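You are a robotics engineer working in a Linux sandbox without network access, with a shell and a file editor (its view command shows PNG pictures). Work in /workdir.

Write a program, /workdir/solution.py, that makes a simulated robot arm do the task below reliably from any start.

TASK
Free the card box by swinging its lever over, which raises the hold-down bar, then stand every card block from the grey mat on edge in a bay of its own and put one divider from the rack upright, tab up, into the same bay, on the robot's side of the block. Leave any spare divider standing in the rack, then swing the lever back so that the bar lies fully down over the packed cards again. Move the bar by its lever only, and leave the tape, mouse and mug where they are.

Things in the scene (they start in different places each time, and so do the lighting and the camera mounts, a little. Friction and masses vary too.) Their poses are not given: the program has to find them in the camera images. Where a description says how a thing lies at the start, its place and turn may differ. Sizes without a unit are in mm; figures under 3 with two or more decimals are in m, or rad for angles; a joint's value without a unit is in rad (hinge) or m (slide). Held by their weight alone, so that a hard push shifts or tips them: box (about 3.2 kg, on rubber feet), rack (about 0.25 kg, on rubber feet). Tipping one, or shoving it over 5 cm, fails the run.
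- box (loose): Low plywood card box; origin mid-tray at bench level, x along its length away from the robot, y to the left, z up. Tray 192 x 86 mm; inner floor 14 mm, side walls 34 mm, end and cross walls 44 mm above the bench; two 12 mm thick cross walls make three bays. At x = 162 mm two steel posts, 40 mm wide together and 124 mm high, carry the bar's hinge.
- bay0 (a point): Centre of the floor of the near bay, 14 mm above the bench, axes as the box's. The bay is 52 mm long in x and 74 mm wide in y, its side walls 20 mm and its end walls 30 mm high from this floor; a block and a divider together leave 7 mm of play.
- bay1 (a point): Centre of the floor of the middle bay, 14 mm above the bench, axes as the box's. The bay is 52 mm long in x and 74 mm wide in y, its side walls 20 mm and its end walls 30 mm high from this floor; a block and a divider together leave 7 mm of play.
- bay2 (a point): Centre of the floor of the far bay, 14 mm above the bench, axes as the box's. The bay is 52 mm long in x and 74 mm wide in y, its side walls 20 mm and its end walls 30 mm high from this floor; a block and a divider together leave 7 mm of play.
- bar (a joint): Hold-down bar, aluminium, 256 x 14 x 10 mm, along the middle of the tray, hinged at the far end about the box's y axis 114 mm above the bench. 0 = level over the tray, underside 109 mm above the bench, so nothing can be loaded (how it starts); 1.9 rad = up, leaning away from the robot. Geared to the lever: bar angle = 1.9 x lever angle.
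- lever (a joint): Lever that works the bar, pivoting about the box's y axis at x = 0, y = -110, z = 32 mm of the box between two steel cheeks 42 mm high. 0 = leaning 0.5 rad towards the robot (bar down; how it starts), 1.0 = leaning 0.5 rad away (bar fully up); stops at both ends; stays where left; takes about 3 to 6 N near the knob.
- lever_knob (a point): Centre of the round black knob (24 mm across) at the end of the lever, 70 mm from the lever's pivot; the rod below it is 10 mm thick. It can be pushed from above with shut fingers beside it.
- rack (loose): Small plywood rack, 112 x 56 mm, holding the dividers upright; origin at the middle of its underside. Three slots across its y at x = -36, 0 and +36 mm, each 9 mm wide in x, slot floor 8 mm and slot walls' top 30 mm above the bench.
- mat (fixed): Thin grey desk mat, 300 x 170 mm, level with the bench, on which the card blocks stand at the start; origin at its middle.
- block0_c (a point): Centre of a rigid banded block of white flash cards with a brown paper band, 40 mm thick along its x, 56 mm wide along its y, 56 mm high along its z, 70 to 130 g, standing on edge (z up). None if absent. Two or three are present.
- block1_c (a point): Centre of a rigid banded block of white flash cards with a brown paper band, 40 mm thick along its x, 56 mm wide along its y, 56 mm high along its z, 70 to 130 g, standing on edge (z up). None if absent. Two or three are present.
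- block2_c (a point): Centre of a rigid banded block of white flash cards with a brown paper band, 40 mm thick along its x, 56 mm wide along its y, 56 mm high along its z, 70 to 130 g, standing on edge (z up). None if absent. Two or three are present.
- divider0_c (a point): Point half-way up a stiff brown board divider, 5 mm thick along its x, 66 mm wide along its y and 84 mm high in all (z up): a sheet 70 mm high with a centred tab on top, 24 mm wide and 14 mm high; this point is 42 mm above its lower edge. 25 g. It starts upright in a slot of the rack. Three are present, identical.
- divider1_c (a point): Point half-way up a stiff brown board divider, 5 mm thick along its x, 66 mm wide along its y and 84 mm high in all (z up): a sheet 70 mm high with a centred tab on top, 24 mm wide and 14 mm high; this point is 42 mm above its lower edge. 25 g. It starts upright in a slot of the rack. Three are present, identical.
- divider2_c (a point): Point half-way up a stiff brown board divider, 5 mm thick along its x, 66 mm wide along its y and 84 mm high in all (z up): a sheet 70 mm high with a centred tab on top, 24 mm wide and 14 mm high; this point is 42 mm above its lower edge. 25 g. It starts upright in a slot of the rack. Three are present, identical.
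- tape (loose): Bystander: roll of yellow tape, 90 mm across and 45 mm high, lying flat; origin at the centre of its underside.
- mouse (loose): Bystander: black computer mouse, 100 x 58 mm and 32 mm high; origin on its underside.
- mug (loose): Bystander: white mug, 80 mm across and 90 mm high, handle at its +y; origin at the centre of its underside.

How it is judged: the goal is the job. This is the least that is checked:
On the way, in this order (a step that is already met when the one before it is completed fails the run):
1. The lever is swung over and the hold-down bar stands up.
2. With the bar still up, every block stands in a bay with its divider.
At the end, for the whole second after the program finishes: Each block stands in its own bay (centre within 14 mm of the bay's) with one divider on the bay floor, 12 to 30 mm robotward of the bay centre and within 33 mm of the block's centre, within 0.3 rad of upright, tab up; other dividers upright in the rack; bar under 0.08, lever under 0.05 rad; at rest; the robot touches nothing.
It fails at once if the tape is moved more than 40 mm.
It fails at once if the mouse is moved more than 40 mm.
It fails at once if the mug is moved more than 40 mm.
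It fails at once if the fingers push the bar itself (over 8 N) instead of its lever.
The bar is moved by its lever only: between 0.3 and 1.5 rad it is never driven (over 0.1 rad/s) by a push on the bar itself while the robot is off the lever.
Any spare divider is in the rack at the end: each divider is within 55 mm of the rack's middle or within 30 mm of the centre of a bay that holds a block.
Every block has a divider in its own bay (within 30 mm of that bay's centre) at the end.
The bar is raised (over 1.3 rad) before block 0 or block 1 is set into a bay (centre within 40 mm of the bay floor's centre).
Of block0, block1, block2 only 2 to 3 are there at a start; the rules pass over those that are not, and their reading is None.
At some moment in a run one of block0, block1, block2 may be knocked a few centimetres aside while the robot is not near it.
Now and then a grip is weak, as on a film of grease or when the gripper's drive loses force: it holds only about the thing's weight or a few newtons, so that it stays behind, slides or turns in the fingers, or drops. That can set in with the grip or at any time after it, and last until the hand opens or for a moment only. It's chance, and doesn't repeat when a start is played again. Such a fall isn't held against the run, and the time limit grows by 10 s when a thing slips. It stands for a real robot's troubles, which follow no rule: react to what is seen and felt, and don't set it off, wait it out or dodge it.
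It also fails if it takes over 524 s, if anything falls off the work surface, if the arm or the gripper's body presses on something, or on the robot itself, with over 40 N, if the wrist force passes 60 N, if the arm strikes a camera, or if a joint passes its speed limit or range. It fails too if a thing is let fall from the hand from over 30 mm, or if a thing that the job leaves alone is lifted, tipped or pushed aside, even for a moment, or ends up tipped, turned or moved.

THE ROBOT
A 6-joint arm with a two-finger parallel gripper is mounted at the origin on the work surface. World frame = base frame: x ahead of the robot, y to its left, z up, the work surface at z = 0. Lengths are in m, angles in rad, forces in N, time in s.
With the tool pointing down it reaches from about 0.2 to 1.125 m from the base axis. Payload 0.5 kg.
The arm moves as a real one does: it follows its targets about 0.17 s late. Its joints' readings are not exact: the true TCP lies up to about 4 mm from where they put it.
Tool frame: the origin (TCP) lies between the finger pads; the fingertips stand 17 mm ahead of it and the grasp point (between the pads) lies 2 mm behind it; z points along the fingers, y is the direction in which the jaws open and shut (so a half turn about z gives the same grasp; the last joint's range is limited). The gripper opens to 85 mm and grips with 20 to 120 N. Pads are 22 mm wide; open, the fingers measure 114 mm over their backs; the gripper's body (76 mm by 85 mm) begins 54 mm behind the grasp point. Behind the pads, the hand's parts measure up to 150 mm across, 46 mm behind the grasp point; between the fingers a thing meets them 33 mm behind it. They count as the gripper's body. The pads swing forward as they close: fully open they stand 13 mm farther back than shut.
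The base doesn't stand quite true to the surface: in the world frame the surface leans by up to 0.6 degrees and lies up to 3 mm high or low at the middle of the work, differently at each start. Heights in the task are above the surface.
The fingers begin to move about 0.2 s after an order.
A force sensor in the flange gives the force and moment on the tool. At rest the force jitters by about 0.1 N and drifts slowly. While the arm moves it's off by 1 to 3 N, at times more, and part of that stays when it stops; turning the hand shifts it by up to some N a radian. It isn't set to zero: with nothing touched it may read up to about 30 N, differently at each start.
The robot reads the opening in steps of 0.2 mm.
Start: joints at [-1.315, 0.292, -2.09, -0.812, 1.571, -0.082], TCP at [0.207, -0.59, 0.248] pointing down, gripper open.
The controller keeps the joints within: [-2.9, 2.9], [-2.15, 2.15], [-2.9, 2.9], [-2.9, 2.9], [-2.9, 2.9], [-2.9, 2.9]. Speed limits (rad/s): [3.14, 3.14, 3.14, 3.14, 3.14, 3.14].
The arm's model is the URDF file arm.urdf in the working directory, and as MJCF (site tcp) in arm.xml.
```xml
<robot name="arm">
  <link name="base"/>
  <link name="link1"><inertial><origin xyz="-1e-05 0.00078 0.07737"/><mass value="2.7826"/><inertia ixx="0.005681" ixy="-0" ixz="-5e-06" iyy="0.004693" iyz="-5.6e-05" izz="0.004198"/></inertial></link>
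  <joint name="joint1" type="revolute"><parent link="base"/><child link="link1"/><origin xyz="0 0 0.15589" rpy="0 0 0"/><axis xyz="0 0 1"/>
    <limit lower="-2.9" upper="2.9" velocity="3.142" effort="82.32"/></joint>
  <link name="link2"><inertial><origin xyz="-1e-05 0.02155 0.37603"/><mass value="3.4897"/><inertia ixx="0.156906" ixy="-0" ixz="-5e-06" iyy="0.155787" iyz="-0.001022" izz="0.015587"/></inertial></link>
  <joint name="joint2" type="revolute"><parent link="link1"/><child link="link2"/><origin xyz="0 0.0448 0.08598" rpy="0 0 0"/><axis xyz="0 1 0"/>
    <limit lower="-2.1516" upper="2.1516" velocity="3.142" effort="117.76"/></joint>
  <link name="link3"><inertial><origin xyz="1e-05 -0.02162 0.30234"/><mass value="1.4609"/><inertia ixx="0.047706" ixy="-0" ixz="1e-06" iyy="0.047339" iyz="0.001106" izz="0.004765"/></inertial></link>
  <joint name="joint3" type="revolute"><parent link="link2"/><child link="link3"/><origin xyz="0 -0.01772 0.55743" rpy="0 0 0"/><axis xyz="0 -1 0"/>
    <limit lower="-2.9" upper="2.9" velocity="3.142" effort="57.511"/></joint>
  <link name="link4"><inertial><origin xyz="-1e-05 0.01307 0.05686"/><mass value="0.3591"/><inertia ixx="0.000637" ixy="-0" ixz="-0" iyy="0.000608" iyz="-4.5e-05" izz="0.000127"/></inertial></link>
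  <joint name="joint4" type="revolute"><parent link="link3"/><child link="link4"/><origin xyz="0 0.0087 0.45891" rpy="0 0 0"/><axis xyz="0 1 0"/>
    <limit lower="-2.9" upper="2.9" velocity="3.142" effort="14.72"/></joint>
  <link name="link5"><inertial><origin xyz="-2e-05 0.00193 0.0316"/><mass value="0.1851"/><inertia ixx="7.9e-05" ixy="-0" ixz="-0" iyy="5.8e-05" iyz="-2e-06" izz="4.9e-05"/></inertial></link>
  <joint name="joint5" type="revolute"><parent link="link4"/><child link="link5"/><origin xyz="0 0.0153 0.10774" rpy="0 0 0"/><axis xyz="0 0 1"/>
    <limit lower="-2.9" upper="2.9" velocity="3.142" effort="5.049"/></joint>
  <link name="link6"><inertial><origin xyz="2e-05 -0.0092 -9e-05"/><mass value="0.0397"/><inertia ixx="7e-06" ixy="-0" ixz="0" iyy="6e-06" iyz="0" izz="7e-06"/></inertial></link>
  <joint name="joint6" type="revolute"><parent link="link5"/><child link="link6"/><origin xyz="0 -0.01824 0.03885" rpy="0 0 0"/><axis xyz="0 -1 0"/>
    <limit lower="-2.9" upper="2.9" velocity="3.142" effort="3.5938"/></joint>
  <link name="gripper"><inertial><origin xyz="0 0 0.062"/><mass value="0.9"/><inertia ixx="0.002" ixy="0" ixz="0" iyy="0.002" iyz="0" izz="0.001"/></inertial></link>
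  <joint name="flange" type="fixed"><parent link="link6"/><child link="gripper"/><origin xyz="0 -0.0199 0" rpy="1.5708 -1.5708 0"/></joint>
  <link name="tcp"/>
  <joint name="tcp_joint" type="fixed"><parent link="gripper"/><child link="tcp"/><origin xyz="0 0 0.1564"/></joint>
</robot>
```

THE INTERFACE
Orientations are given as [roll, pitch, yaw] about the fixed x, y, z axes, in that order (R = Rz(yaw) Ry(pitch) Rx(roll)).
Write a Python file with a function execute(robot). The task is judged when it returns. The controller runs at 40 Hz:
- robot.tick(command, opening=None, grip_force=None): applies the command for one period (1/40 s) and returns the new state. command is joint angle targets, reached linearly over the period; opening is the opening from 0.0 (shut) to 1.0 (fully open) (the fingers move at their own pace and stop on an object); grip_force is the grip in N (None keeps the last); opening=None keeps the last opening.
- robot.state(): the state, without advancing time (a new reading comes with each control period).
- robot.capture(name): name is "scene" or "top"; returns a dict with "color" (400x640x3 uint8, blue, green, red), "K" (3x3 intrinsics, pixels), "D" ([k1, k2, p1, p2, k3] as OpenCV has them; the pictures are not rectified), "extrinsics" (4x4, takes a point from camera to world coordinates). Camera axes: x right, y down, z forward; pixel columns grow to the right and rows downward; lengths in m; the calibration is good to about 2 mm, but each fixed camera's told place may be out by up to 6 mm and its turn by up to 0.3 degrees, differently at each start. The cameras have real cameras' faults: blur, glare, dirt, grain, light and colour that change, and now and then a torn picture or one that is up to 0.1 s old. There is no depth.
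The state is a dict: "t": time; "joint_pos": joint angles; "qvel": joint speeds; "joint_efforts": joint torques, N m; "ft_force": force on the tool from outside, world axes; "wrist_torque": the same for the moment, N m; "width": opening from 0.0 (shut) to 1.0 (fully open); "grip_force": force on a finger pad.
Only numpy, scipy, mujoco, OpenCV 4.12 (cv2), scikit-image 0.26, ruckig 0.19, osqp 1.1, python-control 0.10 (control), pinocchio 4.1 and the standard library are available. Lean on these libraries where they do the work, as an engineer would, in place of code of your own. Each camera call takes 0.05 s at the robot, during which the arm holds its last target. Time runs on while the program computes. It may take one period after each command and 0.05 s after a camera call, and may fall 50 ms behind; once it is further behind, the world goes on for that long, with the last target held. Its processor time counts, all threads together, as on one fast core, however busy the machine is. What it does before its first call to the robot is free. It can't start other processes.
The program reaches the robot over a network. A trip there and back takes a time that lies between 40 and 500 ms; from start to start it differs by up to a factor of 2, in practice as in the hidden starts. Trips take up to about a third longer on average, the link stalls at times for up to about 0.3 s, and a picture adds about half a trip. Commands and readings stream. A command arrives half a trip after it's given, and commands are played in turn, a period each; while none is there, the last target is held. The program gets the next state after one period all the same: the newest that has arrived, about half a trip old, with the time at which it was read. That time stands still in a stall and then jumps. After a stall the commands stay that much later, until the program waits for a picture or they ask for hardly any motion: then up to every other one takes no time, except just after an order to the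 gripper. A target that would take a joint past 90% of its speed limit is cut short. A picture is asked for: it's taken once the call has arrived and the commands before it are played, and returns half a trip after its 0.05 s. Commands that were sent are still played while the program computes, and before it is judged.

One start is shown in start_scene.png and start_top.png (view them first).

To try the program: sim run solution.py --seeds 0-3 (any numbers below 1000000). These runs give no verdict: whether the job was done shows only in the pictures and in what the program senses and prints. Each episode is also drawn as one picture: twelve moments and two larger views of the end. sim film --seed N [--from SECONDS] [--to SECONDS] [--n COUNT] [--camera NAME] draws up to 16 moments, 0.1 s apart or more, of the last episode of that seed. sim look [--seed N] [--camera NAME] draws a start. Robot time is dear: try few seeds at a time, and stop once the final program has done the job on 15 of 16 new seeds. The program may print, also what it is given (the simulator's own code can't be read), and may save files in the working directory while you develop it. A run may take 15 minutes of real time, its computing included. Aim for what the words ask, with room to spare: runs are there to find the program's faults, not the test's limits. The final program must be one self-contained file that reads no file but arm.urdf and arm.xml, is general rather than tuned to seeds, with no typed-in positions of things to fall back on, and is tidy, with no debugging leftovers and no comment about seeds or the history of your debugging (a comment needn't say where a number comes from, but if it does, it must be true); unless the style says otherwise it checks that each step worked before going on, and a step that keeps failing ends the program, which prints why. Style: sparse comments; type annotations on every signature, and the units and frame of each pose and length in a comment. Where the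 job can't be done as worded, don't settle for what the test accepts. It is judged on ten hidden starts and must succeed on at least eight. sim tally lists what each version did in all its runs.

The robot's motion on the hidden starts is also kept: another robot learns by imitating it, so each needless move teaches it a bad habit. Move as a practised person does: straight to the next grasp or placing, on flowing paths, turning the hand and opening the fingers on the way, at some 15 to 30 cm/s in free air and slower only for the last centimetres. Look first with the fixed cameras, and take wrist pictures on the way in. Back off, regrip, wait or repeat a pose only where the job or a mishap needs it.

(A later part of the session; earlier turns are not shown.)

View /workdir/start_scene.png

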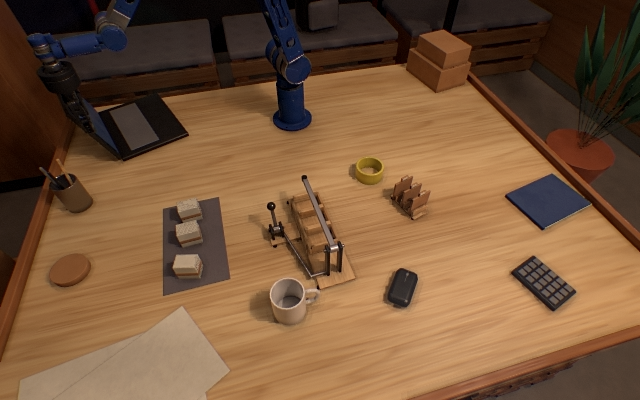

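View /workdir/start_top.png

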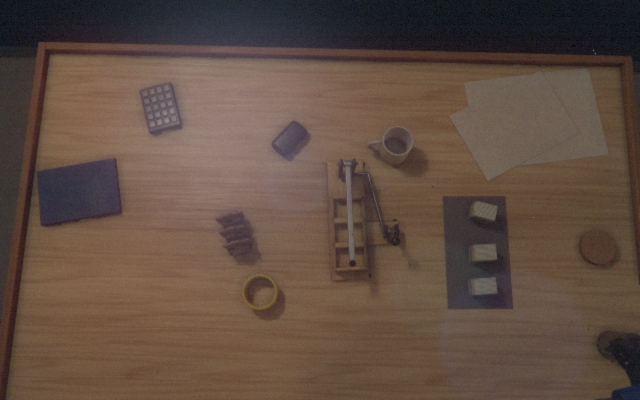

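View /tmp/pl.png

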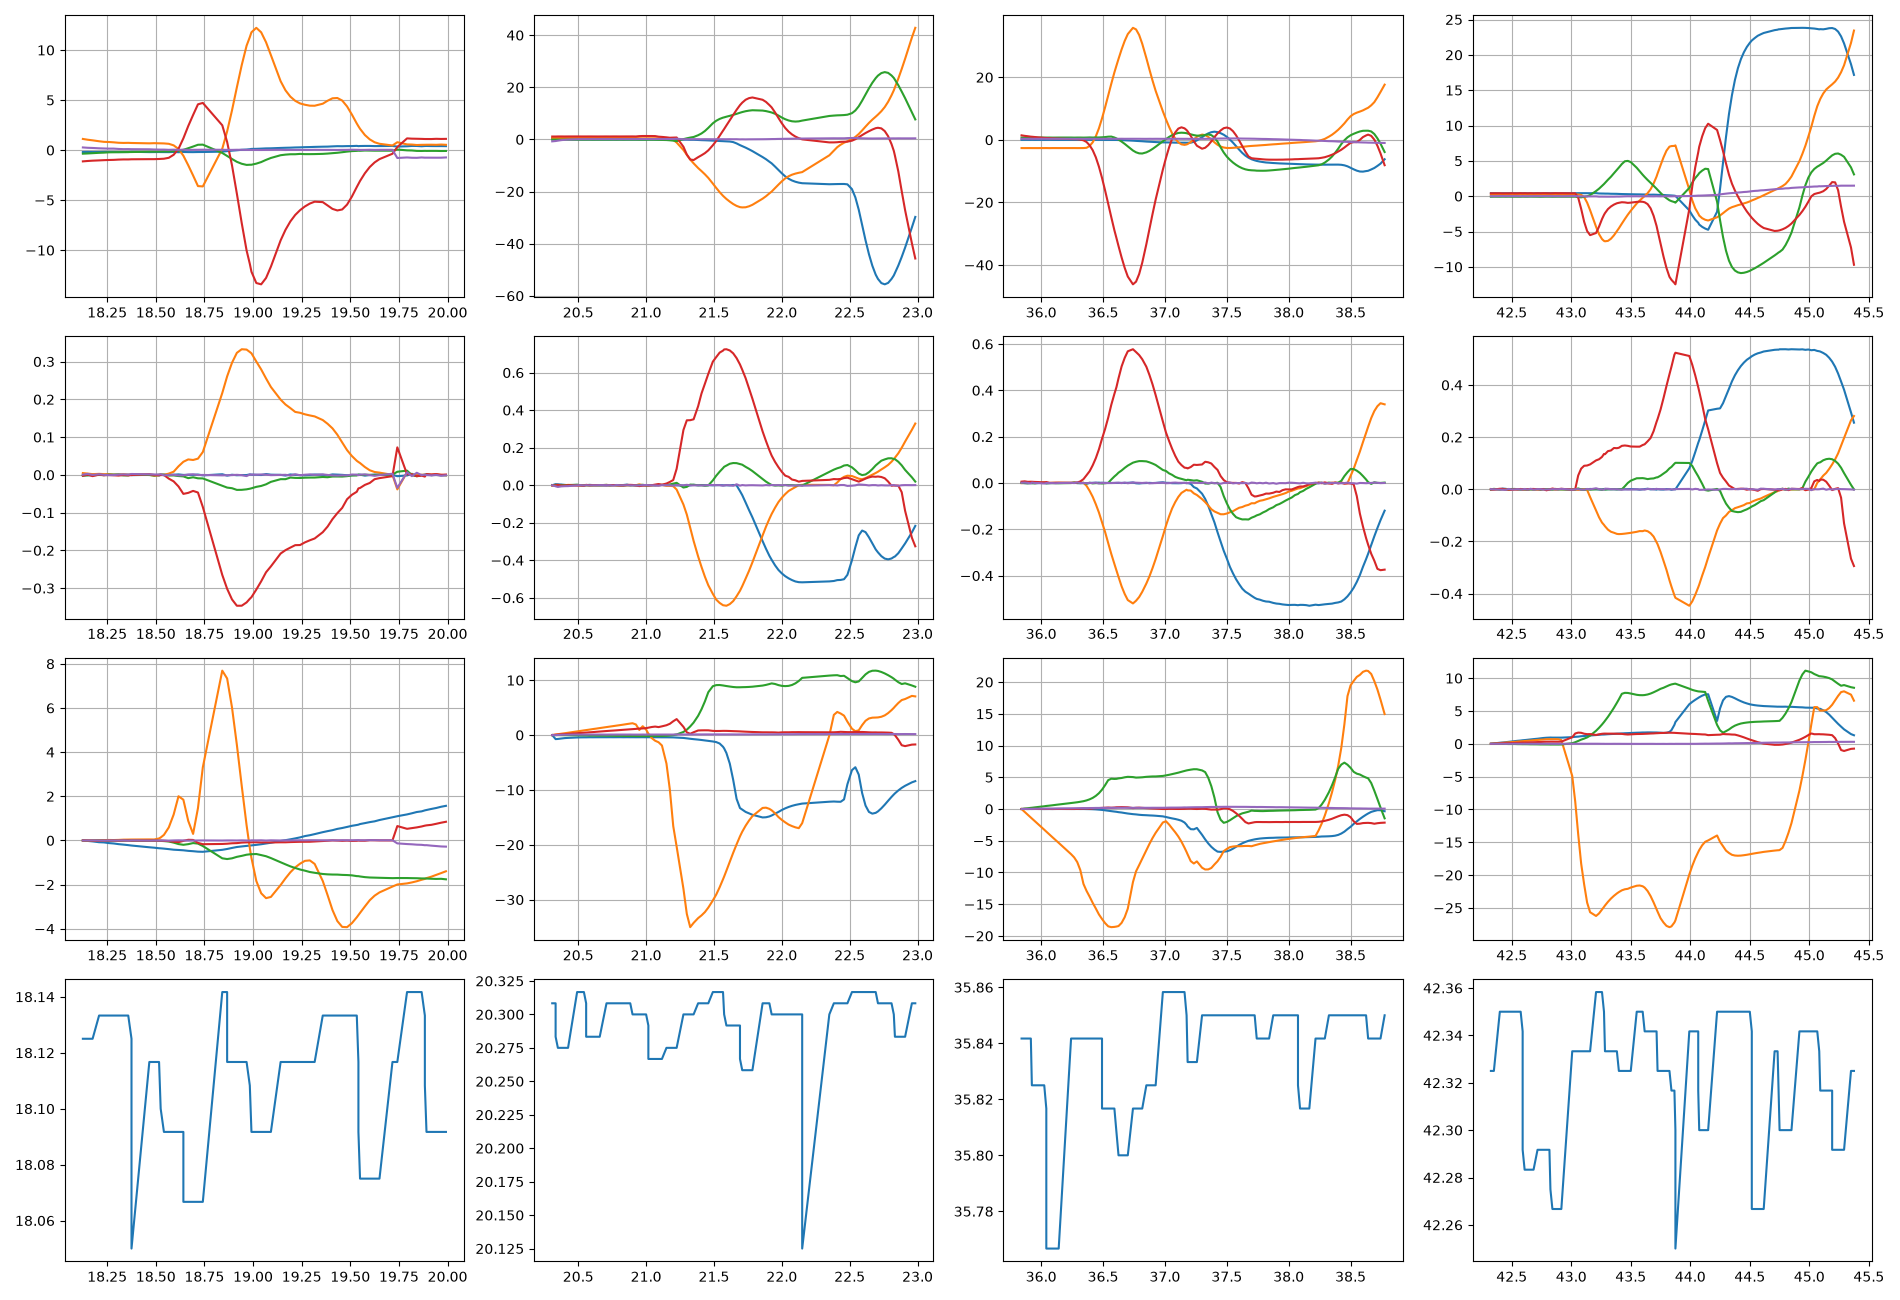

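```bash
cd /workdir/dev; cat > t9.py <<'E'
from common import *
from vis import *
al=pickle.load(open('al.pkl','rb')); _,bl=pickle.load(open('rack.pkl','rb'))
acc=0
for i in range(16):
    c=load(i)['scene'][0]; v=View(c,al[i,0][0][0])
    for f in bl[i]:
        if abs(heading(f))>1: continue
        z,y=np.meshgrid(np.arange(32,-33,-1.)*MM,np.arange(-15,15,1.)*MM,indexing='ij')
        s=v.sample(v.project(apply(f,np.stack([0*y+.02,y,z],-1)))).mean(1); acc=acc+s[:,0]-s[:,2]
print(np.c_[np.arange(32,-33,-1),acc/42].round(2)[20:60].tolist())
E
python t9.py
```

```text
[[12.0, -0.54], [11.0, -0.54], [10.0, -0.55], [9.0, -0.55], [8.0, -0.55], [7.0, -0.56], [6.0, -0.57], [5.0, -0.58], [4.0, -0.61], [3.0, -0.63], [2.0, -0.66], [1.0, -0.7], [0.0, -0.75], [-1.0, -0.79], [-2.0, -0.83], [-3.0, -0.87], [-4.0, -0.89], [-5.0, -0.9], [-6.0, -0.9], [-7.0, -0.88], [-8.0, -0.85], [-9.0, -0.81], [-10.0, -0.76], [-11.0, -0.71], [-12.0, -0.66], [-13.0, -0.62], [-14.0, -0.58], [-15.0, -0.56], [-16.0, -0.54], [-17.0, -0.53], [-18.0, -0.52], [-19.0, -0.52], [-20.0, -0.51], [-21.0, -0.51], [-22.0, -0.51], [-23.0, -0.51], [-24.0, -0.51], [-25.0, -0.51], [-26.0, -0.51], [-27.0, -0.51]]
```

```bash
cd /workdir/dev; python - <<'E'
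s=open('vis.py').read()
def sub(a,b):
    global s
    assert a in s,a
    s=s.replace(a,b)
def between(a,b,new):
    global s
    i=s.index(a); j=s.index(b,i); s=s[:i]+new+s[j:]
between('@dataclass\nclass Part','# ---------------------------------------------------------------- models','''@dataclass
class Part:
    """A "box", "ball" or "drum" (axis z): pose of its centre in the owner's frame, half sizes in m."""
    frame: Array
    half: Array
    shape: str = "box"
    weight: float = 1.0  # of its edges in a fit


def cuboid(x: Span, y: Span, z: Span, base: Array | None = None, weight: float = 1.0) -> Part:
    """Ranges in mm, in the frame `base` or else the owner's."""
    span = np.array([x, y, z]) * MM
    frame = np.eye(4)
    frame[:3, 3] = span.mean(1)
    return Part(frame if base is None else base @ frame, abs(span[:, 1] - span[:, 0]) / 2, weight=weight)


def drum(radius: float, z: Span, weight: float = 1.0) -> Part:
    """A cylinder about the owner's z axis, in mm."""
    return replace(cuboid((-radius, radius), (-radius, radius), z, weight=weight), shape="drum")


def placed(parts: Sequence[Part], frame: Array) -> list[Part]:
    return [Part(frame @ p.frame, p.half, p.shape, p.weight) for p in parts]


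def corners(parts: Sequence[Part]) -> Array:
    signs = np.array(list(itertools.product((-1, 1), repeat=3)))
    return np.vstack([apply(p.frame, signs * p.half) for p in parts])


def clearance(points: Array, parts: Sequence[Part]) -> float:
    """Least distance in m from the points to the parts or the bench; negative inside."""
    least = points[:, 2].min()
    for part in parts:
        p = local(part.frame, points)
        beyond = abs(p) - part.half
        if part.shape != "box":
            beyond = np.c_[np.hypot(p[:, 0], p[:, 1]) - part.half[0], beyond[:, 2]]
        least = min(least, (np.linalg.norm(np.maximum(beyond, 0), axis=1) + np.minimum(beyond.max(1), 0)).min())
    return float(least)


''')
sub('from dataclasses import dataclass\n','from dataclasses import dataclass, replace\n')
sub('Array = np.ndarray\n','Array = np.ndarray\nSpan = tuple[float, float]\n')
sub('''def apply(frame''','''def shifted(frame: Array, x: float = 0.0, y: float = 0.0, z: float = 0.0) -> Array:
    """Move a pose by mm along its own axes."""
    out = frame.copy()
    out[:3, 3] += frame[:3, :3] @ [x, y, z] * MM
    return out


def raised(frame: Array, metres: float) -> Array:
    out = frame.copy()
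    out[2, 3] += metres
    return out


def apply(frame''')
between('def moving_parts','TRAY = ','''def bar_pose(lever: float) -> Array:
    """The bar's pose, origin on its hinge, box frame."""
    return pose(np.array([162, 0, 114]) * MM, pitch=1.9 * lever)


def lever_parts(lever: float) -> list[Part]:
    """Rod and knob in the box frame."""
    return [cuboid((-4, 4), (-5, 5), (14, 58), pose(LEVER_PIVOT, pitch=lever - 0.5)),
            Part(pose(knob_point(lever)), np.full(3, 12 * MM), "ball", 2.0)]


def gantry_parts(lever: float) -> list[Part]:
    """Posts and bar in the box frame."""
    return POSTS + placed(BAR, bar_pose(lever))


def box_parts(lever: float) -> list[Part]:
    return TRAY + lever_parts(lever) + gantry_parts(lever)


def pad_setback(gap: float) -> float:
    """How much farther back the pads stand than when shut, in m."""
    return 57 * MM - float(np.sqrt((57 * MM) ** 2 - (gap / 2 - 5 * MM) ** 2))


def hand_parts(gap: float) -> list[Part]:
    """The gripper in the hand frame, for a gap in m."""
    side, back = gap / MM / 2, pad_setback(gap) / MM
    parts = [drum(37.5, (114, 152)), drum(24, (152, 240), 0.0), cuboid((-43, 43), (-30, 30), (62, 114), weight=0.0),
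             cuboid((-side / 2 - 52, side / 2 + 52), (-19, 19), (36, 75), weight=0.0)]
    for sign in (-1, 1):
        parts += [cuboid((sign * side, sign * (side + 7)), (-11, 11), (back - 17, back + 4), weight=2.0),
                  cuboid((sign * side, sign * (side + 15)), (-12, 12), (back + 4, back + 22), weight=0.0),
                  cuboid((sign * (side + 2), sign * (side + 32)), (-14, 14), (back + 18, 45), weight=0.0)]
    return parts


BAR = [cuboid((-256, -8), (-7, 7), (-5, 5))]
POSTS = [cuboid((152, 172), y, (9, 124)) for y in ((-20, -13), (13, 20))]
''')
sub('''        *(cuboid((152, 172), y, (9, 124)) for y in ((-20, -13), (13, 20))),\n''','')
sub('''DIVIDER = [''','''BAND = [cuboid((-20.1, 20.1), (-28.1, 28.1), (-11, 0.5), weight=0.7)]
DIVIDER = [''')
sub('''MAT = [''','''MUG, TAPE, MOUSE = [drum(40, (0, 90))], [drum(45, (0, 45))], [drum(50, (0, 32))]
MAT = [''')
between('    def __init__(self, shot','    @property\n    def eye','''    def __init__(self, shot: dict[str, Any], frame: Array | None = None) -> None:
        self.intrinsics = np.asarray(shot["K"], float)
        self.distortion = np.asarray(shot["D"], float)
        self.frame = np.asarray(shot["extrinsics"], float) if frame is None else frame
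        colour = cv2.GaussianBlur(np.asarray(shot["color"], np.float32), (0, 0), 0.6)
        self.log = np.log(colour / (np.median(colour[::8, ::8], axis=(0, 1)) + 1).astype(np.float32) + 0.25)
        steps = np.linalg.norm(self.log[2::2, ::2] - self.log[:-2:2, ::2], axis=-1)
        self.contrast = float(np.percentile(steps, 85)) / 2  # of a clear edge, per pixel
        self.change: Array | None = None

    def since(self, earlier: View) -> View:
        """The same view, in which only edges count that `earlier` did not have."""
        out = copy.copy(self)
        out.change = self.log - earlier.log
        return out

''')
sub('import itertools','import copy\nimport itertools')
between('    def sample(self','\n\ndef hidden','''    def sample(self, pixels: Array, image: Array | None = None) -> Array:
        grid = pixels.reshape(len(pixels), -1, 2).astype(np.float32)
        values = cv2.remap(self.log if image is None else image, grid, None, cv2.INTER_CUBIC,
                           borderMode=cv2.BORDER_REPLICATE)
        return values.reshape(*pixels.shape[:-1], -1)
''')
between('def hidden','class EdgeScore','''def hidden(points: Array, eye: Array, parts: Sequence[Part]) -> Array:
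    """Which points (m) lie behind or inside one of the parts."""
    flat_points = points.reshape(-1, 3)
    out = np.zeros(len(flat_points), bool)
    middle = flat_points.mean(0)
    sight = (eye - middle) / np.linalg.norm(eye - middle)
    radius = np.linalg.norm(flat_points - middle, axis=1).max()
    for part in parts:
        offset = part.frame[:3, 3] - middle
        if offset @ offset - (offset @ sight) ** 2 > (radius + np.linalg.norm(part.half)) ** 2:
            continue
        start = local(part.frame, flat_points)
        ray = local(part.frame, eye) - start + 1e-12
        half = part.half * (0.7 if part.shape == "ball" else 1.0) - 0.05 * MM
        a, b = (-half - start) / ray, (half - start) / ray
        enter, leave = np.minimum(a, b).max(1), np.maximum(a, b).min(1)
        if part.shape == "drum":
            square = (ray[:, :2] ** 2).sum(1)
            nearest = -(start[:, :2] * ray[:, :2]).sum(1) / square
            chord = np.sqrt(np.maximum(0, nearest ** 2 + (half[0] ** 2 - (start[:, :2] ** 2).sum(1)) / square))
            enter, leave = np.maximum(enter, nearest - chord), np.minimum(leave, nearest + chord)
        out |= (half.min() > 0) & (leave > np.maximum(enter, 0))
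    return out.reshape(points.shape[:-1])


def edges(part: Part, eye: Array) -> list[tuple[Array, float]]:
    """A part's edges, each as (short pieces x 4 points in m in its own frame, its length in m)."""
    def cuts(length: float) -> Array:
        count = max(1, round(length / PIECE))
        return (np.arange(count)[:, None, None] + (np.arange(4)[:, None] + 0.5) / 4) / count

    def line(middle: Array, axis: int) -> tuple[Array, float]:
        length = 2 * part.half[axis]
        return middle + (cuts(length) - 0.5) * (length - 2 * MM) * np.eye(3)[axis], length

    def circle(middle: Array, u: Array, v: Array) -> tuple[Array, float]:
        length = 2 * np.pi * part.half[0]
        angle = 2 * np.pi * cuts(max(length, 10 * PIECE))
        return middle + part.half[0] * (np.cos(angle) * u + np.sin(angle) * v), length

    if part.shape == "box":
        return [line(np.roll([0, a, b], axis) * part.half, axis) for axis in range(3) if part.half[axis] > 4.5 * MM
                for a in (-1, 1) for b in (-1, 1)]
    sight = local(part.frame, eye)
    side = np.array([-sight[1], sight[0], 0]) / np.hypot(sight[0], sight[1])
    if part.shape == "ball":
        return [circle(np.zeros(3), side, np.cross(sight / np.linalg.norm(sight), side))]
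    return [edge for sign in (-1, 1) for edge in (circle(np.array([0, 0, sign * part.half[2]]), *np.eye(3)[:2]),
                                                  line(sign * part.half[0] * side, 2))]


def outline(parts: Sequence[Part], eye: Array, blockers: Sequence[Part]) -> tuple[Array, Array]:
    """The visible edges: (pieces x 4 points in m, their weights)."""
    pieces, weights = [], []
    for part in parts:
        for points, length in edges(part, eye) if part.weight else ():
            pieces.append(apply(part.frame, points))
            weights += [part.weight * length / len(points) / PIECE] * len(points)
    points, weight = np.concatenate(pieces), np.array(weights)
    seen = hidden(points, eye, [*parts, *blockers]).sum(1) <= 1
    return points[seen], weight[seen]


''')
sub('class View:','PIECE = 16 * MM\n\n\nclass View:')
between('        profile = view.sample','        self.response =','''        across = pixels[:, :, None] + normal[:, None, None] * offsets[:, None]
        energy = np.inf
        for image in [view.log] if view.change is None else [view.log, view.change]:
            profile = view.sample(across, image).mean(1)
            rise = cv2.resize(profile[:, 2:] - profile[:, :-2], None, fx=4, fy=1, interpolation=cv2.INTER_CUBIC)
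            energy = np.minimum(energy, np.einsum("ijk,ijk->ij", rise, rise))
''')
sub('np.log1p(np.einsum("ijk,ijk->ij", change, change) / view','np.log1p(energy / view')
sub('''draws: int = 600) -> Fit:
    """Refine a pose; spread is its uncertainty along (m) and about (rad) the world axes."""''','''draws: int = 600, axes: Array = np.eye(3)) -> Fit:
    """Refine a pose; spread is its uncertainty along (m) and about (rad) the columns of `axes`."""''')
sub('''    moved = np.zeros(6)
''','''    moved, basis = np.zeros(6), np.kron(np.eye(2), axes.T)
''')
sub('sum(s(steps) for','sum(s(steps @ basis) for')
sub('nudged(frame, best)','nudged(frame, best @ basis)')
sub('s(best[None])[0]','s(best[None] @ basis)[0]')
sub('''    align.dbg=solution,np.sqrt(np.average((rows @ solution - offsets)**2,weights=trust))\n''','')
sub('''            edges = EdgeScore(view, parts, frame, blockers, 2)
            offset, weight = edges.peaks()
            rows.append(edges.jacobian @ motion)
            offsets.append(offset + edges.jacobian @ start)''','''            score = EdgeScore(view, parts, frame, blockers, 2)
            offset, weight = score.peaks()
            rows.append(score.jacobian @ motion)
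            offsets.append(offset + score.jacobian @ start)''')
s=s[:s.index('def top_colour')]+'''def blobs(views: Sequence[View], mix: Sequence[float], height: float, size: float, allowed: Array,
          count: int) -> list[Array]:
    """Places (x, y in m) where a patch `size` m across stands out in a mix of log blue, green and red."""
    field = np.mean([plan(view, height) @ np.float32(mix) for view in views], 0)
    sigma = size / CELL / 4
    field = cv2.GaussianBlur(field, (0, 0), sigma) - cv2.GaussianBlur(field, (0, 0), 2.7 * sigma)
    return [np.array([GRID_X[i], GRID_Y[j]]) for i, j in summits(np.where(allowed, field, -np.inf), count, int(3 * sigma))]


def find_blocks(views: Sequence[View], allowed: Array, blockers: Sequence[Part], count: int) -> list[Fit]:
    """Candidates for standing blocks, best first."""
    found: list[Fit] = []
    for x, y in blobs(views, (1, 0, 0), 50 * MM, 48 * MM, allowed, count):
        found.append(max((fit(views, BLOCK, pose((x, y, 28 * MM), yaw), flat(6 * MM, 0.2), blockers)
                          for yaw in np.arange(-1.5, 1.5, 0.5)), key=lambda f: f.quality))
    found.sort(key=lambda f: -f.quality)
    return [f for i, f in enumerate(found) if all(distance(f.frame, g.frame) > 38 * MM for g in found[:i])]


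def find_bystanders(views: Sequence[View], allowed: Array, blockers: Sequence[Part]) -> list[Part]:
    """Keep-out cylinders, bench frame: the mug with its handle, the tape, and dark things like the mouse."""
    found = []
    for parts, mix, margin in ((MUG, (1, 0, -0.7), 30 * MM), (TAPE, (-1, 1, 0), 0.0)):
        guesses = blobs(views, mix, parts[0].half[2], 80 * MM, allowed, 4)
        best = max((fit(views, parts, pose((x, y, 0)), flat(12 * MM, 0), blockers) for x, y in guesses), key=lambda f: f.quality)
        found.append(replace(placed(parts, best.frame)[0], half=parts[0].half + [margin, margin, 0]))
    for x, y in blobs(views, (0, -1, 0), 20 * MM, 70 * MM, allowed, 2):
        found += placed(MOUSE, pose((x, y, 0)))
    return found
'''
sub('''def nudged''','''def distance(a: Array, b: Array) -> float:
    return float(np.linalg.norm(a[:3, 3] - b[:3, 3]))


def angle(a: Array, b: Array) -> float:
    return float(np.arccos(np.clip((np.sum(a[:3, :3] * b[:3, :3]) - 1) / 2, -1, 1)))


def nudged''')
s=s.replace('''        angle = 2 * np.pi * cuts(max(length, 10 * PIECE))
        return middle + part.half[0] * (np.cos(angle) * u + np.sin(angle) * v), length''','''        turn = 2 * np.pi * cuts(max(length, 10 * PIECE))
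        return middle + part.half[0] * (np.cos(turn) * u + np.sin(turn) * v), length''')
open('vis.py','w').write(s)

s=open('mot.py').read()
sub('''            self.joints = joints
''','''            step, self.joints = joints - self.joints, joints
''')
sub('''            if until and until():
                return True
        return False
''','''            if until and until():
                return True
        return False
''')
i=s.rindex('            if until and until():')
s=s[:i]+'''            if until and until():
                while np.abs(step).max() > 0.002:
                    step *= 0.75
                    self.joints = self.joints + step
                    self.tick()
                return True
        return False

    def arrived(self) -> bool:
        return distance(self.log[-1].hand, self.hand) < 0.5 * MM

    def feeler(self) -> Callable[[], Array]:
        """A function that gives the change of the force on the hand from now on, N, world axes."""
        zero = np.mean([r.force for r in self.log[-4:]], 0)
        return lambda: np.mean([r.force for r in self.log[-2:]], 0) - zero
'''
sub('STROKE, 40.0','STROKE, 20.0')
open('mot.py','w').write(s)
E
cat > job.py <<'E'


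# ---------------------------------------------------------------- the job
# All poses from here on are in the bench frame: the world frame, tilted so that the bench is z = 0.

FLOOR, SIDE_TOP, WALL_TOP = 14 * MM, 34 * MM, 44 * MM  # heights in the box above the bench
CREEP = 0.009  # m/s, where a touch is possible: it is felt up to 0.9 s late
LEVER_GAP = 60 * MM
HALF_TURN = pose(yaw=np.pi)


class Mishap(Exception):
    """A thing is not where it was meant to be."""


@dataclass(eq=False)
class Thing:
    name: str
    parts: list[Part]
    half: Array  # m, half sizes along its own axes
    frame: Array
    bay: int | None = None
    slot: int | None = None


@dataclass
class Grasp:
    hand: Array  # pose
    gap: float  # m, on the way in
    width: float  # m, of the thing between the pads


class Job:
    def __init__(self, robot: Any) -> None:
        self.robot = robot
        self.arm = Arm(robot)
        self.lever = 0.0  # rad
        self.exit: list[Way] = []  # the way out from where the hand last worked
        self.survey()

    # ---- looking

    def survey(self) -> None:
        views = [View(self.robot.capture(name)) for name in ("scene", "top")]
        yaws = np.arange(-0.8, 0.81, 0.035)
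        box = locate(views, box_parts(0), search(views, BOX_LINES, yaws, 3))
        fixtures = placed(box_parts(0), box[0].frame)
        mat = locate(views, MAT, search(views, MAT_LINES, yaws, 2))
        self.arm.bench, (self.box, self.mat) = align(
            views, [(box_parts(0), [f.frame for f in box]), (MAT, [f.frame for f in mat])], [])
        self.first = dict(zip(("scene", "top"), views))
        self.last = dict(self.first)
        elsewhere = ~area(self.box, (-135, 215), (-60, 60)) & ~area(self.box, (-50, 170), (-150, 0)) & ~area(self.mat, (-165, 165), (-100, 100))
        rack = find_rack(views, elsewhere, fixtures)
        self.rack = rack.frame
        self.bystanders = find_bystanders(views, elsewhere & ~area(self.rack, (-90, 90), (-70, 70)), fixtures)
        blocks = find_blocks(views, area(self.mat, (-170, 170), (-105, 105)), fixtures, 4)
        log('survey',[round(f.quality,2) for f in box+mat+[rack]+blocks],[(p.frame[:2,3]*1e3).round() for p in self.bystanders])
        self.blocks = [Thing("block", BLOCK + BAND, np.array([20, 28, 28]) * MM, f.frame) for f in blocks[:3] if f.quality > 0.55]
        self.dividers = [Thing("divider", DIVIDER, np.array([2.5, 33, 42]) * MM, self.rack @ slot_pose(i), slot=i) for i in range(3)]

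    def look(self, *names: str) -> list[View]:
        self.arm.hold(0.35)
        views = [View(self.robot.capture(name), self.first[name].frame) for name in names]
        self.arm.tick()
        snap(self,names)
        return views

    def surroundings(self, without: Thing | None = None, gantry: bool = True) -> list[Part]:
        parts = placed(TRAY + lever_parts(self.lever) + (gantry_parts(self.lever) if gantry else []), self.box)
        for thing in self.blocks + self.dividers:
            if thing is not without:
                parts += placed(thing.parts, thing.frame)
        return parts + placed(RACK, self.rack) + self.bystanders

    def blockers(self, without: Thing | None = None) -> list[Part]:
        return self.surroundings(without) + placed(hand_parts(self.arm.log[-1].gap), self.arm.hand)

    def calibrate_hand(self) -> None:
        """Find the hand in both cameras and take out the offset between them and the joints' readings."""
        views = [view.since(self.first[name]) for name, view in zip(self.first, self.look(*self.first))]
        hand = self.arm.hand
        seen = fit(views, hand_parts(self.arm.gap), hand, (4 * MM,) * 3 + (0.0,) * 3, draws=3000)
        log('hand',round(seen.quality,2),(seen.frame-hand)[:3,3]*1e3)
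        self.arm.bench = self.arm.bench @ pose(hand[:3, 3] - seen.frame[:3, 3])

    def lever_seen(self, view: View) -> float | None:
        """The lever's angle in rad, read off the bar; None if the bar is not near where it is taken to be."""
        expected = self.box @ bar_pose(self.lever)
        hand = placed(hand_parts(self.arm.gap), self.arm.hand)
        seen = fit([view], BAR, expected, (MM, MM, MM, 0.004, 0.05, 0.004), hand, axes=self.box[:3, :3])
        direction = self.box[:3, :3].T @ seen.frame[:3, 0]
        log('bar',round(seen.quality,2),round(float(np.arctan2(-direction[2], direction[0])) / 1.9,3))
        return float(np.arctan2(-direction[2], direction[0])) / 1.9 if seen.quality > 0.2 else None

    # ---- moving

    def nearest(self, hand: Array) -> Array:
        """The pose or its half turn, whichever the wrist gets to with the lesser turn."""
        options = [(h, self.arm.inverse(h, self.arm.joints)) for h in (hand, hand @ HALF_TURN)]
        options = [(abs(q[5] - self.arm.joints[5]), h) for h, q in options if q is not None]
        if not options:
            raise Failure(f"{np.round(hand[:3, 3], 3)} m is out of reach")
        return min(options, key=lambda option: option[0])[1]

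    def route(self, goal: Array, gap: float | None = None, hang: float = 20 * MM, without: Thing | None = None) -> list[Way]:
        """Out of the last place, over all that stands between, to `goal`; `hang` m is carried below the TCP."""
        ways, self.exit = self.exit, []
        start = ways[-1].hand if ways else self.arm.hand
        line = np.linspace(start[:2, 3], goal[:2, 3], 40)
        level = 50 * MM
        for part in self.surroundings(without, gantry=False):
            box = corners([part])
            if np.linalg.norm(np.maximum(0, np.maximum(box.min(0)[:2] - line, line - box.max(0)[:2])), axis=1).min() < 48 * MM:
                level = max(level, box[:, 2].max())
        level += hang + 18 * MM
        over = []
        if level > start[2, 3]:
            over.append(raised(start, level - start[2, 3]))
        if level > goal[2, 3] + 2 * MM:
            over.append(raised(goal, level - goal[2, 3]))
        ways += [Way(hand) for hand in over] + [Way(goal)]
        next(way for way in ways[::-1] if len(over) == 0 or way is not None).gap = gap
        return ways

    def swing(self, target: float) -> None:
        """From above the knob, push it over with the inside of one finger."""
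        arm, sign = self.arm, np.sign(target - 0.5)
        turn = self.nearest(self.box)[:3, :3]

        def pushing(lever: float, ahead: float = 0.0, up: float = 0.0) -> Array:
            # The pad rises over the swing as the knob's surface does, or its rubber would lock the lever.
            roll = 9 * MM * (0.5 + sign * (lever - 0.5))
            point = knob_point(lever) + [sign * (LEVER_GAP / 2 - 12 * MM + ahead), 0, roll - 8 * MM + up]
            hand = self.box @ pose(point)
            hand[:3, :3] = turn
            return hand

        arc = np.linspace(self.lever, target, 9)
        felt = arm.feeler()
        stop = pushing(target, (1.5 if sign > 0 else 4) * MM)
        ways = [Way(pushing(arc[0], -8 * MM, 30 * MM), 0.15), Way(pushing(arc[0], -8 * MM, -5 * MM), 0.08, 3 * MM),
                *(Way(pushing(a), 0.05) for a in arc[:-1]), Way(pushing(target, -2 * MM), 0.04), Way(stop, 0.012)]
        if arm.move(ways, lambda: np.linalg.norm(felt()) > 22):
            log('lever cut',felt())
        arm.hold(0.3)
        self.lever = target
        back = pose(-sign * 9 * MM * self.box[:3, 0]) @ arm.hand
        self.exit = [Way(raised(back, 3 * MM), 0.06, 4 * MM), Way(raised(back, 35 * MM), 0.15)]

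    def above_knob(self) -> Array:
        return self.nearest(self.box @ pose(knob_point(self.lever) * [1, 1, 0] + [0, 0, 165 * MM]))

    # ---- picking

    def track_blocks(self, view: View) -> None:
        """Follow blocks that were knocked aside since the last picture."""
        for block in self.blocks:
            if block.bay is not None:
                continue
            blockers = self.blockers(block)
            seen = fit([view], BLOCK, block.frame, flat(2 * MM, 0.04), blockers)
            log('track',round(seen.quality,2),round(seen.seen),round(distance(seen.frame,block.frame)*1e3,1))
            if seen.quality < 0.45 and seen.seen > 6:
                allowed = area(block.frame, (-160, 160), (-160, 160))
                for other in self.blocks:
                    if other is not block:
                        allowed &= ~area(other.frame, (-35, 35), (-40, 40))
                seen = max([seen, *find_blocks([view], allowed, blockers, 3)], key=lambda f: f.score)
                log(' refound',round(seen.quality,2),round(seen.seen),round(distance(seen.frame,block.frame)*1e3,1))
            if distance(seen.frame, block.frame) > 3 * MM:
                block.frame = seen.frame

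    def usual_grasp(self, thing: Thing) -> Grasp:
        """From above, across the thickness, which centres the thing along the bays."""
        width = 2 * thing.half[0]
        depth = 2 if thing.name == "block" else 3  # mm from its top down to the TCP
        return Grasp(self.nearest(shifted(thing.frame, z=thing.half[2] / MM - depth)), width + 17 * MM, width)

    def grip(self, thing: Thing, grasp: Grasp, ways: list[Way]) -> Array:
        """Close on the thing at the end of `ways`; returns its pose in the hand frame."""
        arm = self.arm
        arm.move([*ways, Way(shifted(grasp.hand, z=28), 0.2, 10 * MM, grasp.gap), Way(grasp.hand, 0.06)])
        arm.hold(0.1)
        for _ in range(2):
            arm.gap = 0.0
            if arm.hold(1.5, lambda: min(r.grip for r in arm.log[-2:]) > 0.7 * arm.grip) or arm.log[-1].gap < 2 * MM:
                break
            log('WEAK at grasp',arm.log[-1].grip)
            arm.gap = grasp.gap
            arm.hold(0.5)
        log('grip',thing.name,round(arm.log[-1].gap*1e3,1),round(arm.log[-1].grip))
        self.exit = [Way(raised(grasp.hand, 5 * MM), 0.03, 2 * MM), Way(raised(grasp.hand, 26 * MM), 0.1, 10 * MM)]
        if abs(arm.log[-1].gap - grasp.width + 0.5 * MM) > 2.5 * MM:
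            raise Mishap(f"the fingers did not close on the {thing.name}")
        return np.linalg.solve(grasp.hand, thing.frame)

    def check_held(self, thing: Thing, held: Array) -> Array:
        """Look at the thing in the hand, where it may have slid or turned; returns its pose in the hand frame."""
        view = self.look("scene")[0].since(self.last["scene"])
        hand, blockers = self.arm.hand, self.blockers(thing)
        pivot = pose(held[:3, 3] * [1, 0, 0] + [0, 0, -8 * MM])
        parts = placed(thing.parts, np.linalg.solve(pivot, held))
        firm = fit([view], parts, hand @ pivot, (0, 1.5 * MM, 1.5 * MM, 0.01, 0, 0), blockers, axes=hand[:3, :3])
        slid = max((fit([view], parts, hand @ shifted(pivot, z=down) @ pose(roll=roll), (0, 3 * MM, 4 * MM, 0.1, 0, 0), blockers, axes=hand[:3, :3])
                    for down in (-2, -10) for roll in (-0.3, 0, 0.3)), key=lambda f: f.score)
        for f in (firm,slid):
            d=np.linalg.solve(hand@pivot,f.frame); log('  held',thing.name,round(f.score,1),round(f.seen),d[:3,3]*1e3,round(d[2,1],3))
        note(thing=thing.name,held=held)
        best = slid if slid.score > 1.3 * firm.score + 1.5 else firm
        return np.linalg.solve(hand, best.frame) @ np.linalg.solve(pivot, held)

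    def lower(self, thing: Thing, held: Array, path: list[tuple[Array, float]]) -> Array:
        """Take the thing through (pose, speed) steps until it rests on something; returns the hand's pose then."""
        arm, felt = self.arm, self.arm.feeler()
        ways = [Way(frame @ np.linalg.inv(held), speed, 4 * MM) for frame, speed in path]
        touched = arm.move(ways, lambda: felt()[2] > 8)
        if not touched:
            arm.hold(1.0, lambda: felt()[2] > 5 or arm.arrived())
            if felt()[2] < 5:
                log('  deeper')
                touched = arm.move([Way(raised(arm.hand, -5 * MM), 0.004)], lambda: felt()[2] > 4)
        log('  lower',touched,felt(),local(path[-1][0],(arm.log[-1].hand@held)[:3,3])*1e3)
        return arm.log[-1].hand

    def release(self, hand: Array, gap: float) -> None:
        self.arm.move([Way(hand, 0.03, gap=gap)])
        self.arm.hold(0.25)
        self.exit = [Way(shifted(hand, z=5), 0.03, 2 * MM), Way(shifted(hand, z=24), 0.12, 10 * MM)]

    def carry(self, thing: Thing, grasp: Grasp, held: Array, target: Array, lowest: float) -> Array:
        """Bring the thing above `target`, its lower edge at least `lowest` m up, and check how it sits."""
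        arm = self.arm
        above = raised(target, lowest + thing.half[2] - target[2, 3])
        bar = placed(BAR, self.box @ bar_pose(self.lever))
        while above[2, 3] < 0.135 + thing.half[2] and hidden(outline(placed(thing.parts, above), self.first["scene"].eye, [])[0], self.first["scene"].eye, bar).mean() > 0.03:
            above = raised(above, 10 * MM)
        goal = above @ np.linalg.inv(held)

        def lost() -> bool:
            return arm.log[-1].gap < grasp.width - 3.5 * MM

        if not arm.move(self.route(goal, None, goal[2, 3] - above[2, 3] + thing.half[2], thing), lost):
            held = self.check_held(thing, held)
        if lost():
            log('LOST',thing.name,local(grasp.hand,arm.log[-1].hand[:3,3])*1e3)
            raise Mishap(f"the {thing.name} slipped from the fingers")
        return held

    def aimed(self, target: Array, held: Array) -> Array:
        """The target or its half turn, whichever the hand reaches more easily with the thing held so."""
        hand = target @ np.linalg.inv(held)
        return target if angle(self.nearest(hand), hand) < 1 else target @ HALF_TURN

    def stow_block(self, block: Thing, bay: int) -> None:
        arm = self.arm
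        grasp = self.usual_grasp(block)
        arm.move(self.route(raised(grasp.hand, 75 * MM), grasp.gap))
        self.last["scene"], = self.look("scene")
        self.lever_seen(self.last["scene"])
        self.track_blocks(self.last["scene"])
        moved = self.usual_grasp(block)
        held = self.grip(block, moved, [Way(raised(moved.hand, 55 * MM))] if distance(moved.hand, grasp.hand) > 3 * MM else [])
        rest = self.aimed(self.box @ pose((BAY_X[bay], 0, FLOOR + 28 * MM)), held)
        held = self.carry(block, moved, held, rest, 85 * MM)
        mouth, along = WALL_TOP - FLOOR, self.box[:3, 0] * MM
        hand = self.lower(block, held, [(raised(rest, mouth + 15 * MM), 0.2), (raised(rest, mouth + 2 * MM), 0.06),
                                        (raised(rest, mouth - 5 * MM), CREEP),
                                        (pose(5 * along) @ raised(rest, 6 * MM), 0.04),
                                        (pose(7.5 * along) @ raised(rest, 2 * MM), 0.015),
                                        (pose(7.5 * along) @ raised(rest, -1.5 * MM), 0.01)])
        if (hand @ held)[2, 3] > rest[2, 3] + 20 * MM:
            raise Failure("block hit")
        self.release(hand, moved.width + 13 * MM)
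        block.frame, block.bay = pose(local(self.box, (hand @ held)[:3, 3])[0] * self.box[:3, 0] + self.box[:3, 3] + [0, 0, rest[2, 3]], heading(rest)), bay

    def stow_divider(self, divider: Thing, block: Thing) -> None:
        arm = self.arm
        grasp = self.usual_grasp(divider)
        arm.move(self.route(raised(grasp.hand, 75 * MM), grasp.gap))
        self.last["scene"], = self.look("scene")
        slots=[d.slot for d in self.dividers if d.slot is not None]
        f=fit([self.last["scene"]],filled_rack(slots),self.rack,flat(2*MM,.02),placed(hand_parts(arm.gap),arm.hand))
        log('rack',round(f.quality,2),local(self.rack,f.frame[:3,3])*1e3)
        held = self.grip(divider, grasp, [])
        divider.slot=None
        x = local(self.box, block.frame[:3, 3])[0] - 25 * MM
        rest = self.aimed(self.box @ pose((x, 0, FLOOR + 42 * MM)), held)
        held = self.carry(divider, grasp, held, rest, 85 * MM)
        wide = pose(-3 * MM * self.box[:3, 0]) @ rest
        hand = self.lower(divider, held, [(raised(wide, 68 * MM), 0.2), (raised(wide, 52 * MM), 0.06), (raised(rest, 40 * MM), 0.04),
                                          (raised(rest, 32 * MM), 0.03), (raised(rest, 15 * MM), 0.013),
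                                          (raised(rest, 3 * MM), 0.025), (raised(rest, -1.5 * MM), 0.01)])
        if (hand @ held)[2, 3] > rest[2, 3] + 12 * MM:
            raise Failure("divider hit")
        self.release(hand, grasp.gap)
        divider.frame, divider.bay = rest, block.bay

    def run(self) -> None:
        arm = self.arm
        arm.move(self.route(self.above_knob(), LEVER_GAP))
        self.calibrate_hand()
        self.swing(1.0)
        try:
            for bay in reversed(range(len(self.blocks))):
                self.stow_block(min((b for b in self.blocks if b.bay is None), key=lambda b: distance(b.frame, arm.hand)), bay)
            for block in sorted(self.blocks, key=lambda b: -b.bay):
                self.stow_divider([d for d in self.dividers if d.bay is None][-1], block)
        except Mishap as e:
            log(e)
            arm.gap=0.06; arm.hold(.5)
            arm.move(self.route(self.nearest(pose((0.25,0.1*np.sign(arm.hand[1,3]),0.25)))))
            self.look('scene','top'); return
        arm.move(self.route(self.above_knob(), LEVER_GAP))
        self.look("scene","top")
        self.swing(0.0)
        arm.move(self.route(self.above_knob()))
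        self.lever_seen(self.look("scene")[0])


def execute(robot: Any) -> None:
    try:
        Job(robot).run()
    except Failure as failure:
        print(f"Stopped: {failure}")
E
cat >> rec.py <<'E'
def log(*a): print(round(REC.r.state()['t'],1),*a)
def snap(j,names):
    DBG.update(W=j.arm.bench,B=j.box,cams=[v.frame for v in j.first.values()])
    DBG.setdefault('looks',[]).append(dict(i=len(REC.C)-len(names),names=names,hand=j.arm.hand,gap=j.arm.log[-1].gap,lever=j.lever,rack=j.rack,by=[(p.frame,p.half) for p in j.bystanders],things=[(t.name,t.frame,t.bay,t.slot) for t in j.blocks+j.dividers]))
def note(**k): DBG['looks'][-1].update(k)
E
cat > mk.sh <<'E'
cd /workdir/dev; cat vis.py mot.py job.py rec.py > p.py
E
sh mk.sh; cat > t10.py <<'E'
from common import *
import os,time; os.chdir('/workdir')
import p
p.log=lambda *a:print(*a)
class R:
    def __init__(s,i): s.d=load(i)
    def state(s): return s.d['state']
    def capture(s,n): return s.d[n][0]
ims=[]
for i in range(16):
    t=time.process_time(); r=R(i); j=p.Job(r); print(i,len(j.blocks),round(time.process_time()-t,2))
    im=r.d['top'][0]['color'].copy(); v=j.first['top']
    for q in v.project(p.outline(j.surroundings(),v.eye,[])[0]).reshape(-1,2): cv2.circle(im,tuple(int(a+.5) for a in q),0,(0,255,0))
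    ims.append(im[50:370,100:560])
sheet(ims,4)
E
OMP_NUM_THREADS=1 python t10.py | sed 's/array//g'
```

View /tmp/m.png

```text
survey [0.6, 0.52, 0.78, 1.35, 0.43, 1.09, 0.95, 0.8, 0.27] [([601., 606.]), ([311., 154.]), ([810., 105.]), ([756., 111.])]
0 3 2.91
survey [0.58, 0.51, 0.94, 1.09, 0.5, 1.06, 1.06, 0.91, 0.56] [([680., 627.]), ([503., 630.]), ([723., 177.]), ([840., 435.])]
1 3 3.06
survey [0.7, 0.58, 1.0, 1.29, 0.37, 1.03, 1.03, 0.92, 0.19] [([599., 609.]), ([318., 110.]), ([786., 177.]), ([732., 195.])]
2 3 3.03
survey [0.6, 0.78, 0.6, 0.97, 0.46, 1.05, 0.94, 0.82, 0.27] [([602., 607.]), ([314., 112.]), ([753., 177.]), ([897., 444.])]
3 3 2.59
survey [0.85, 0.72, 0.96, 1.28, 0.57, 0.93, 0.91, 0.83] [([ 507., -148.]), ([358., 124.]), ([732., 129.]), ([678., 153.])]
4 3 2.48
survey [0.58, 0.67, 0.75, 1.16, 0.41, 0.88, 0.83, 0.36, 0.23] [([527., 143.]), ([297., 170.]), ([804., 177.]), ([750., 174.])]
5 2 2.19
survey [0.72, 0.62, 0.68, 0.7, 0.38, 0.86, 0.8, 0.19, 0.13] [([ 773., -171.]), ([637., 515.]), ([801., 198.]), ([747., 189.])]
6 2 2.24
survey [0.65, 0.7, 1.0, 1.21, 0.46, 1.11, 1.05, 1.03, 0.4] [([666., 624.]), ([339., 174.]), ([774., 174.]), ([828., 174.])]
7 3 2.09
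survey [0.52, 0.64, 0.82, 0.88, 0.4, 0.84, 0.66, 0.1, 0.06] [([602., 608.]), ([286., 283.]), ([837., 168.]), ([783., 186.])]
8 2 2.19
survey [0.58, 0.51, 1.06, 1.19, 0.41, 0.93, 0.93, 0.24, 0.08] [([600., 613.]), ([369., 170.]), ([906., 456.]), ([846., 435.])]
9 2 2.15
survey [0.77, 0.58, 1.18, 1.37, 0.5, 1.1, 1.1, 0.19, 0.08] [([ 749., -155.]), ([324., 136.]), ([777., 150.]), ([723., 144.])]
10 2 2.76
survey [0.84, 0.53, 0.98, 1.1, 0.49, 0.96, 0.96, 0.67, 0.07] [([683., 627.]), ([311., 137.]), ([774., 186.]), ([720., 186.])]
11 3 2.35
survey [0.5, 0.71, 0.96, 1.25, 0.4, 1.07, 0.97, 0.94, 0.27] [([668., 627.]), ([344., 280.]), ([795., 219.]), ([ 501., -660.])]
12 3 2.82
survey [0.72, 0.55, 0.82, 0.86, 0.35, 0.97, 0.93, 0.29, 0.26] [([602., 610.]), ([244., 205.]), ([804., 132.]), ([750., 126.])]
13 2 3.08
survey [0.4, 0.65, 0.8, 1.17, 0.26, 1.16, 1.06, 0.24, 0.2] [([592., 612.]), ([302., 189.]), ([738., 186.]), ([792., 168.])]
14 2 2.79
survey [0.66, 0.66, 0.93, 1.24, 0.42, 1.28, 1.05, 0.41, 0.25] [([599., 612.]), ([323.,  99.]), ([762., 129.]), ([708., 135.])]
15 2 3.11
```

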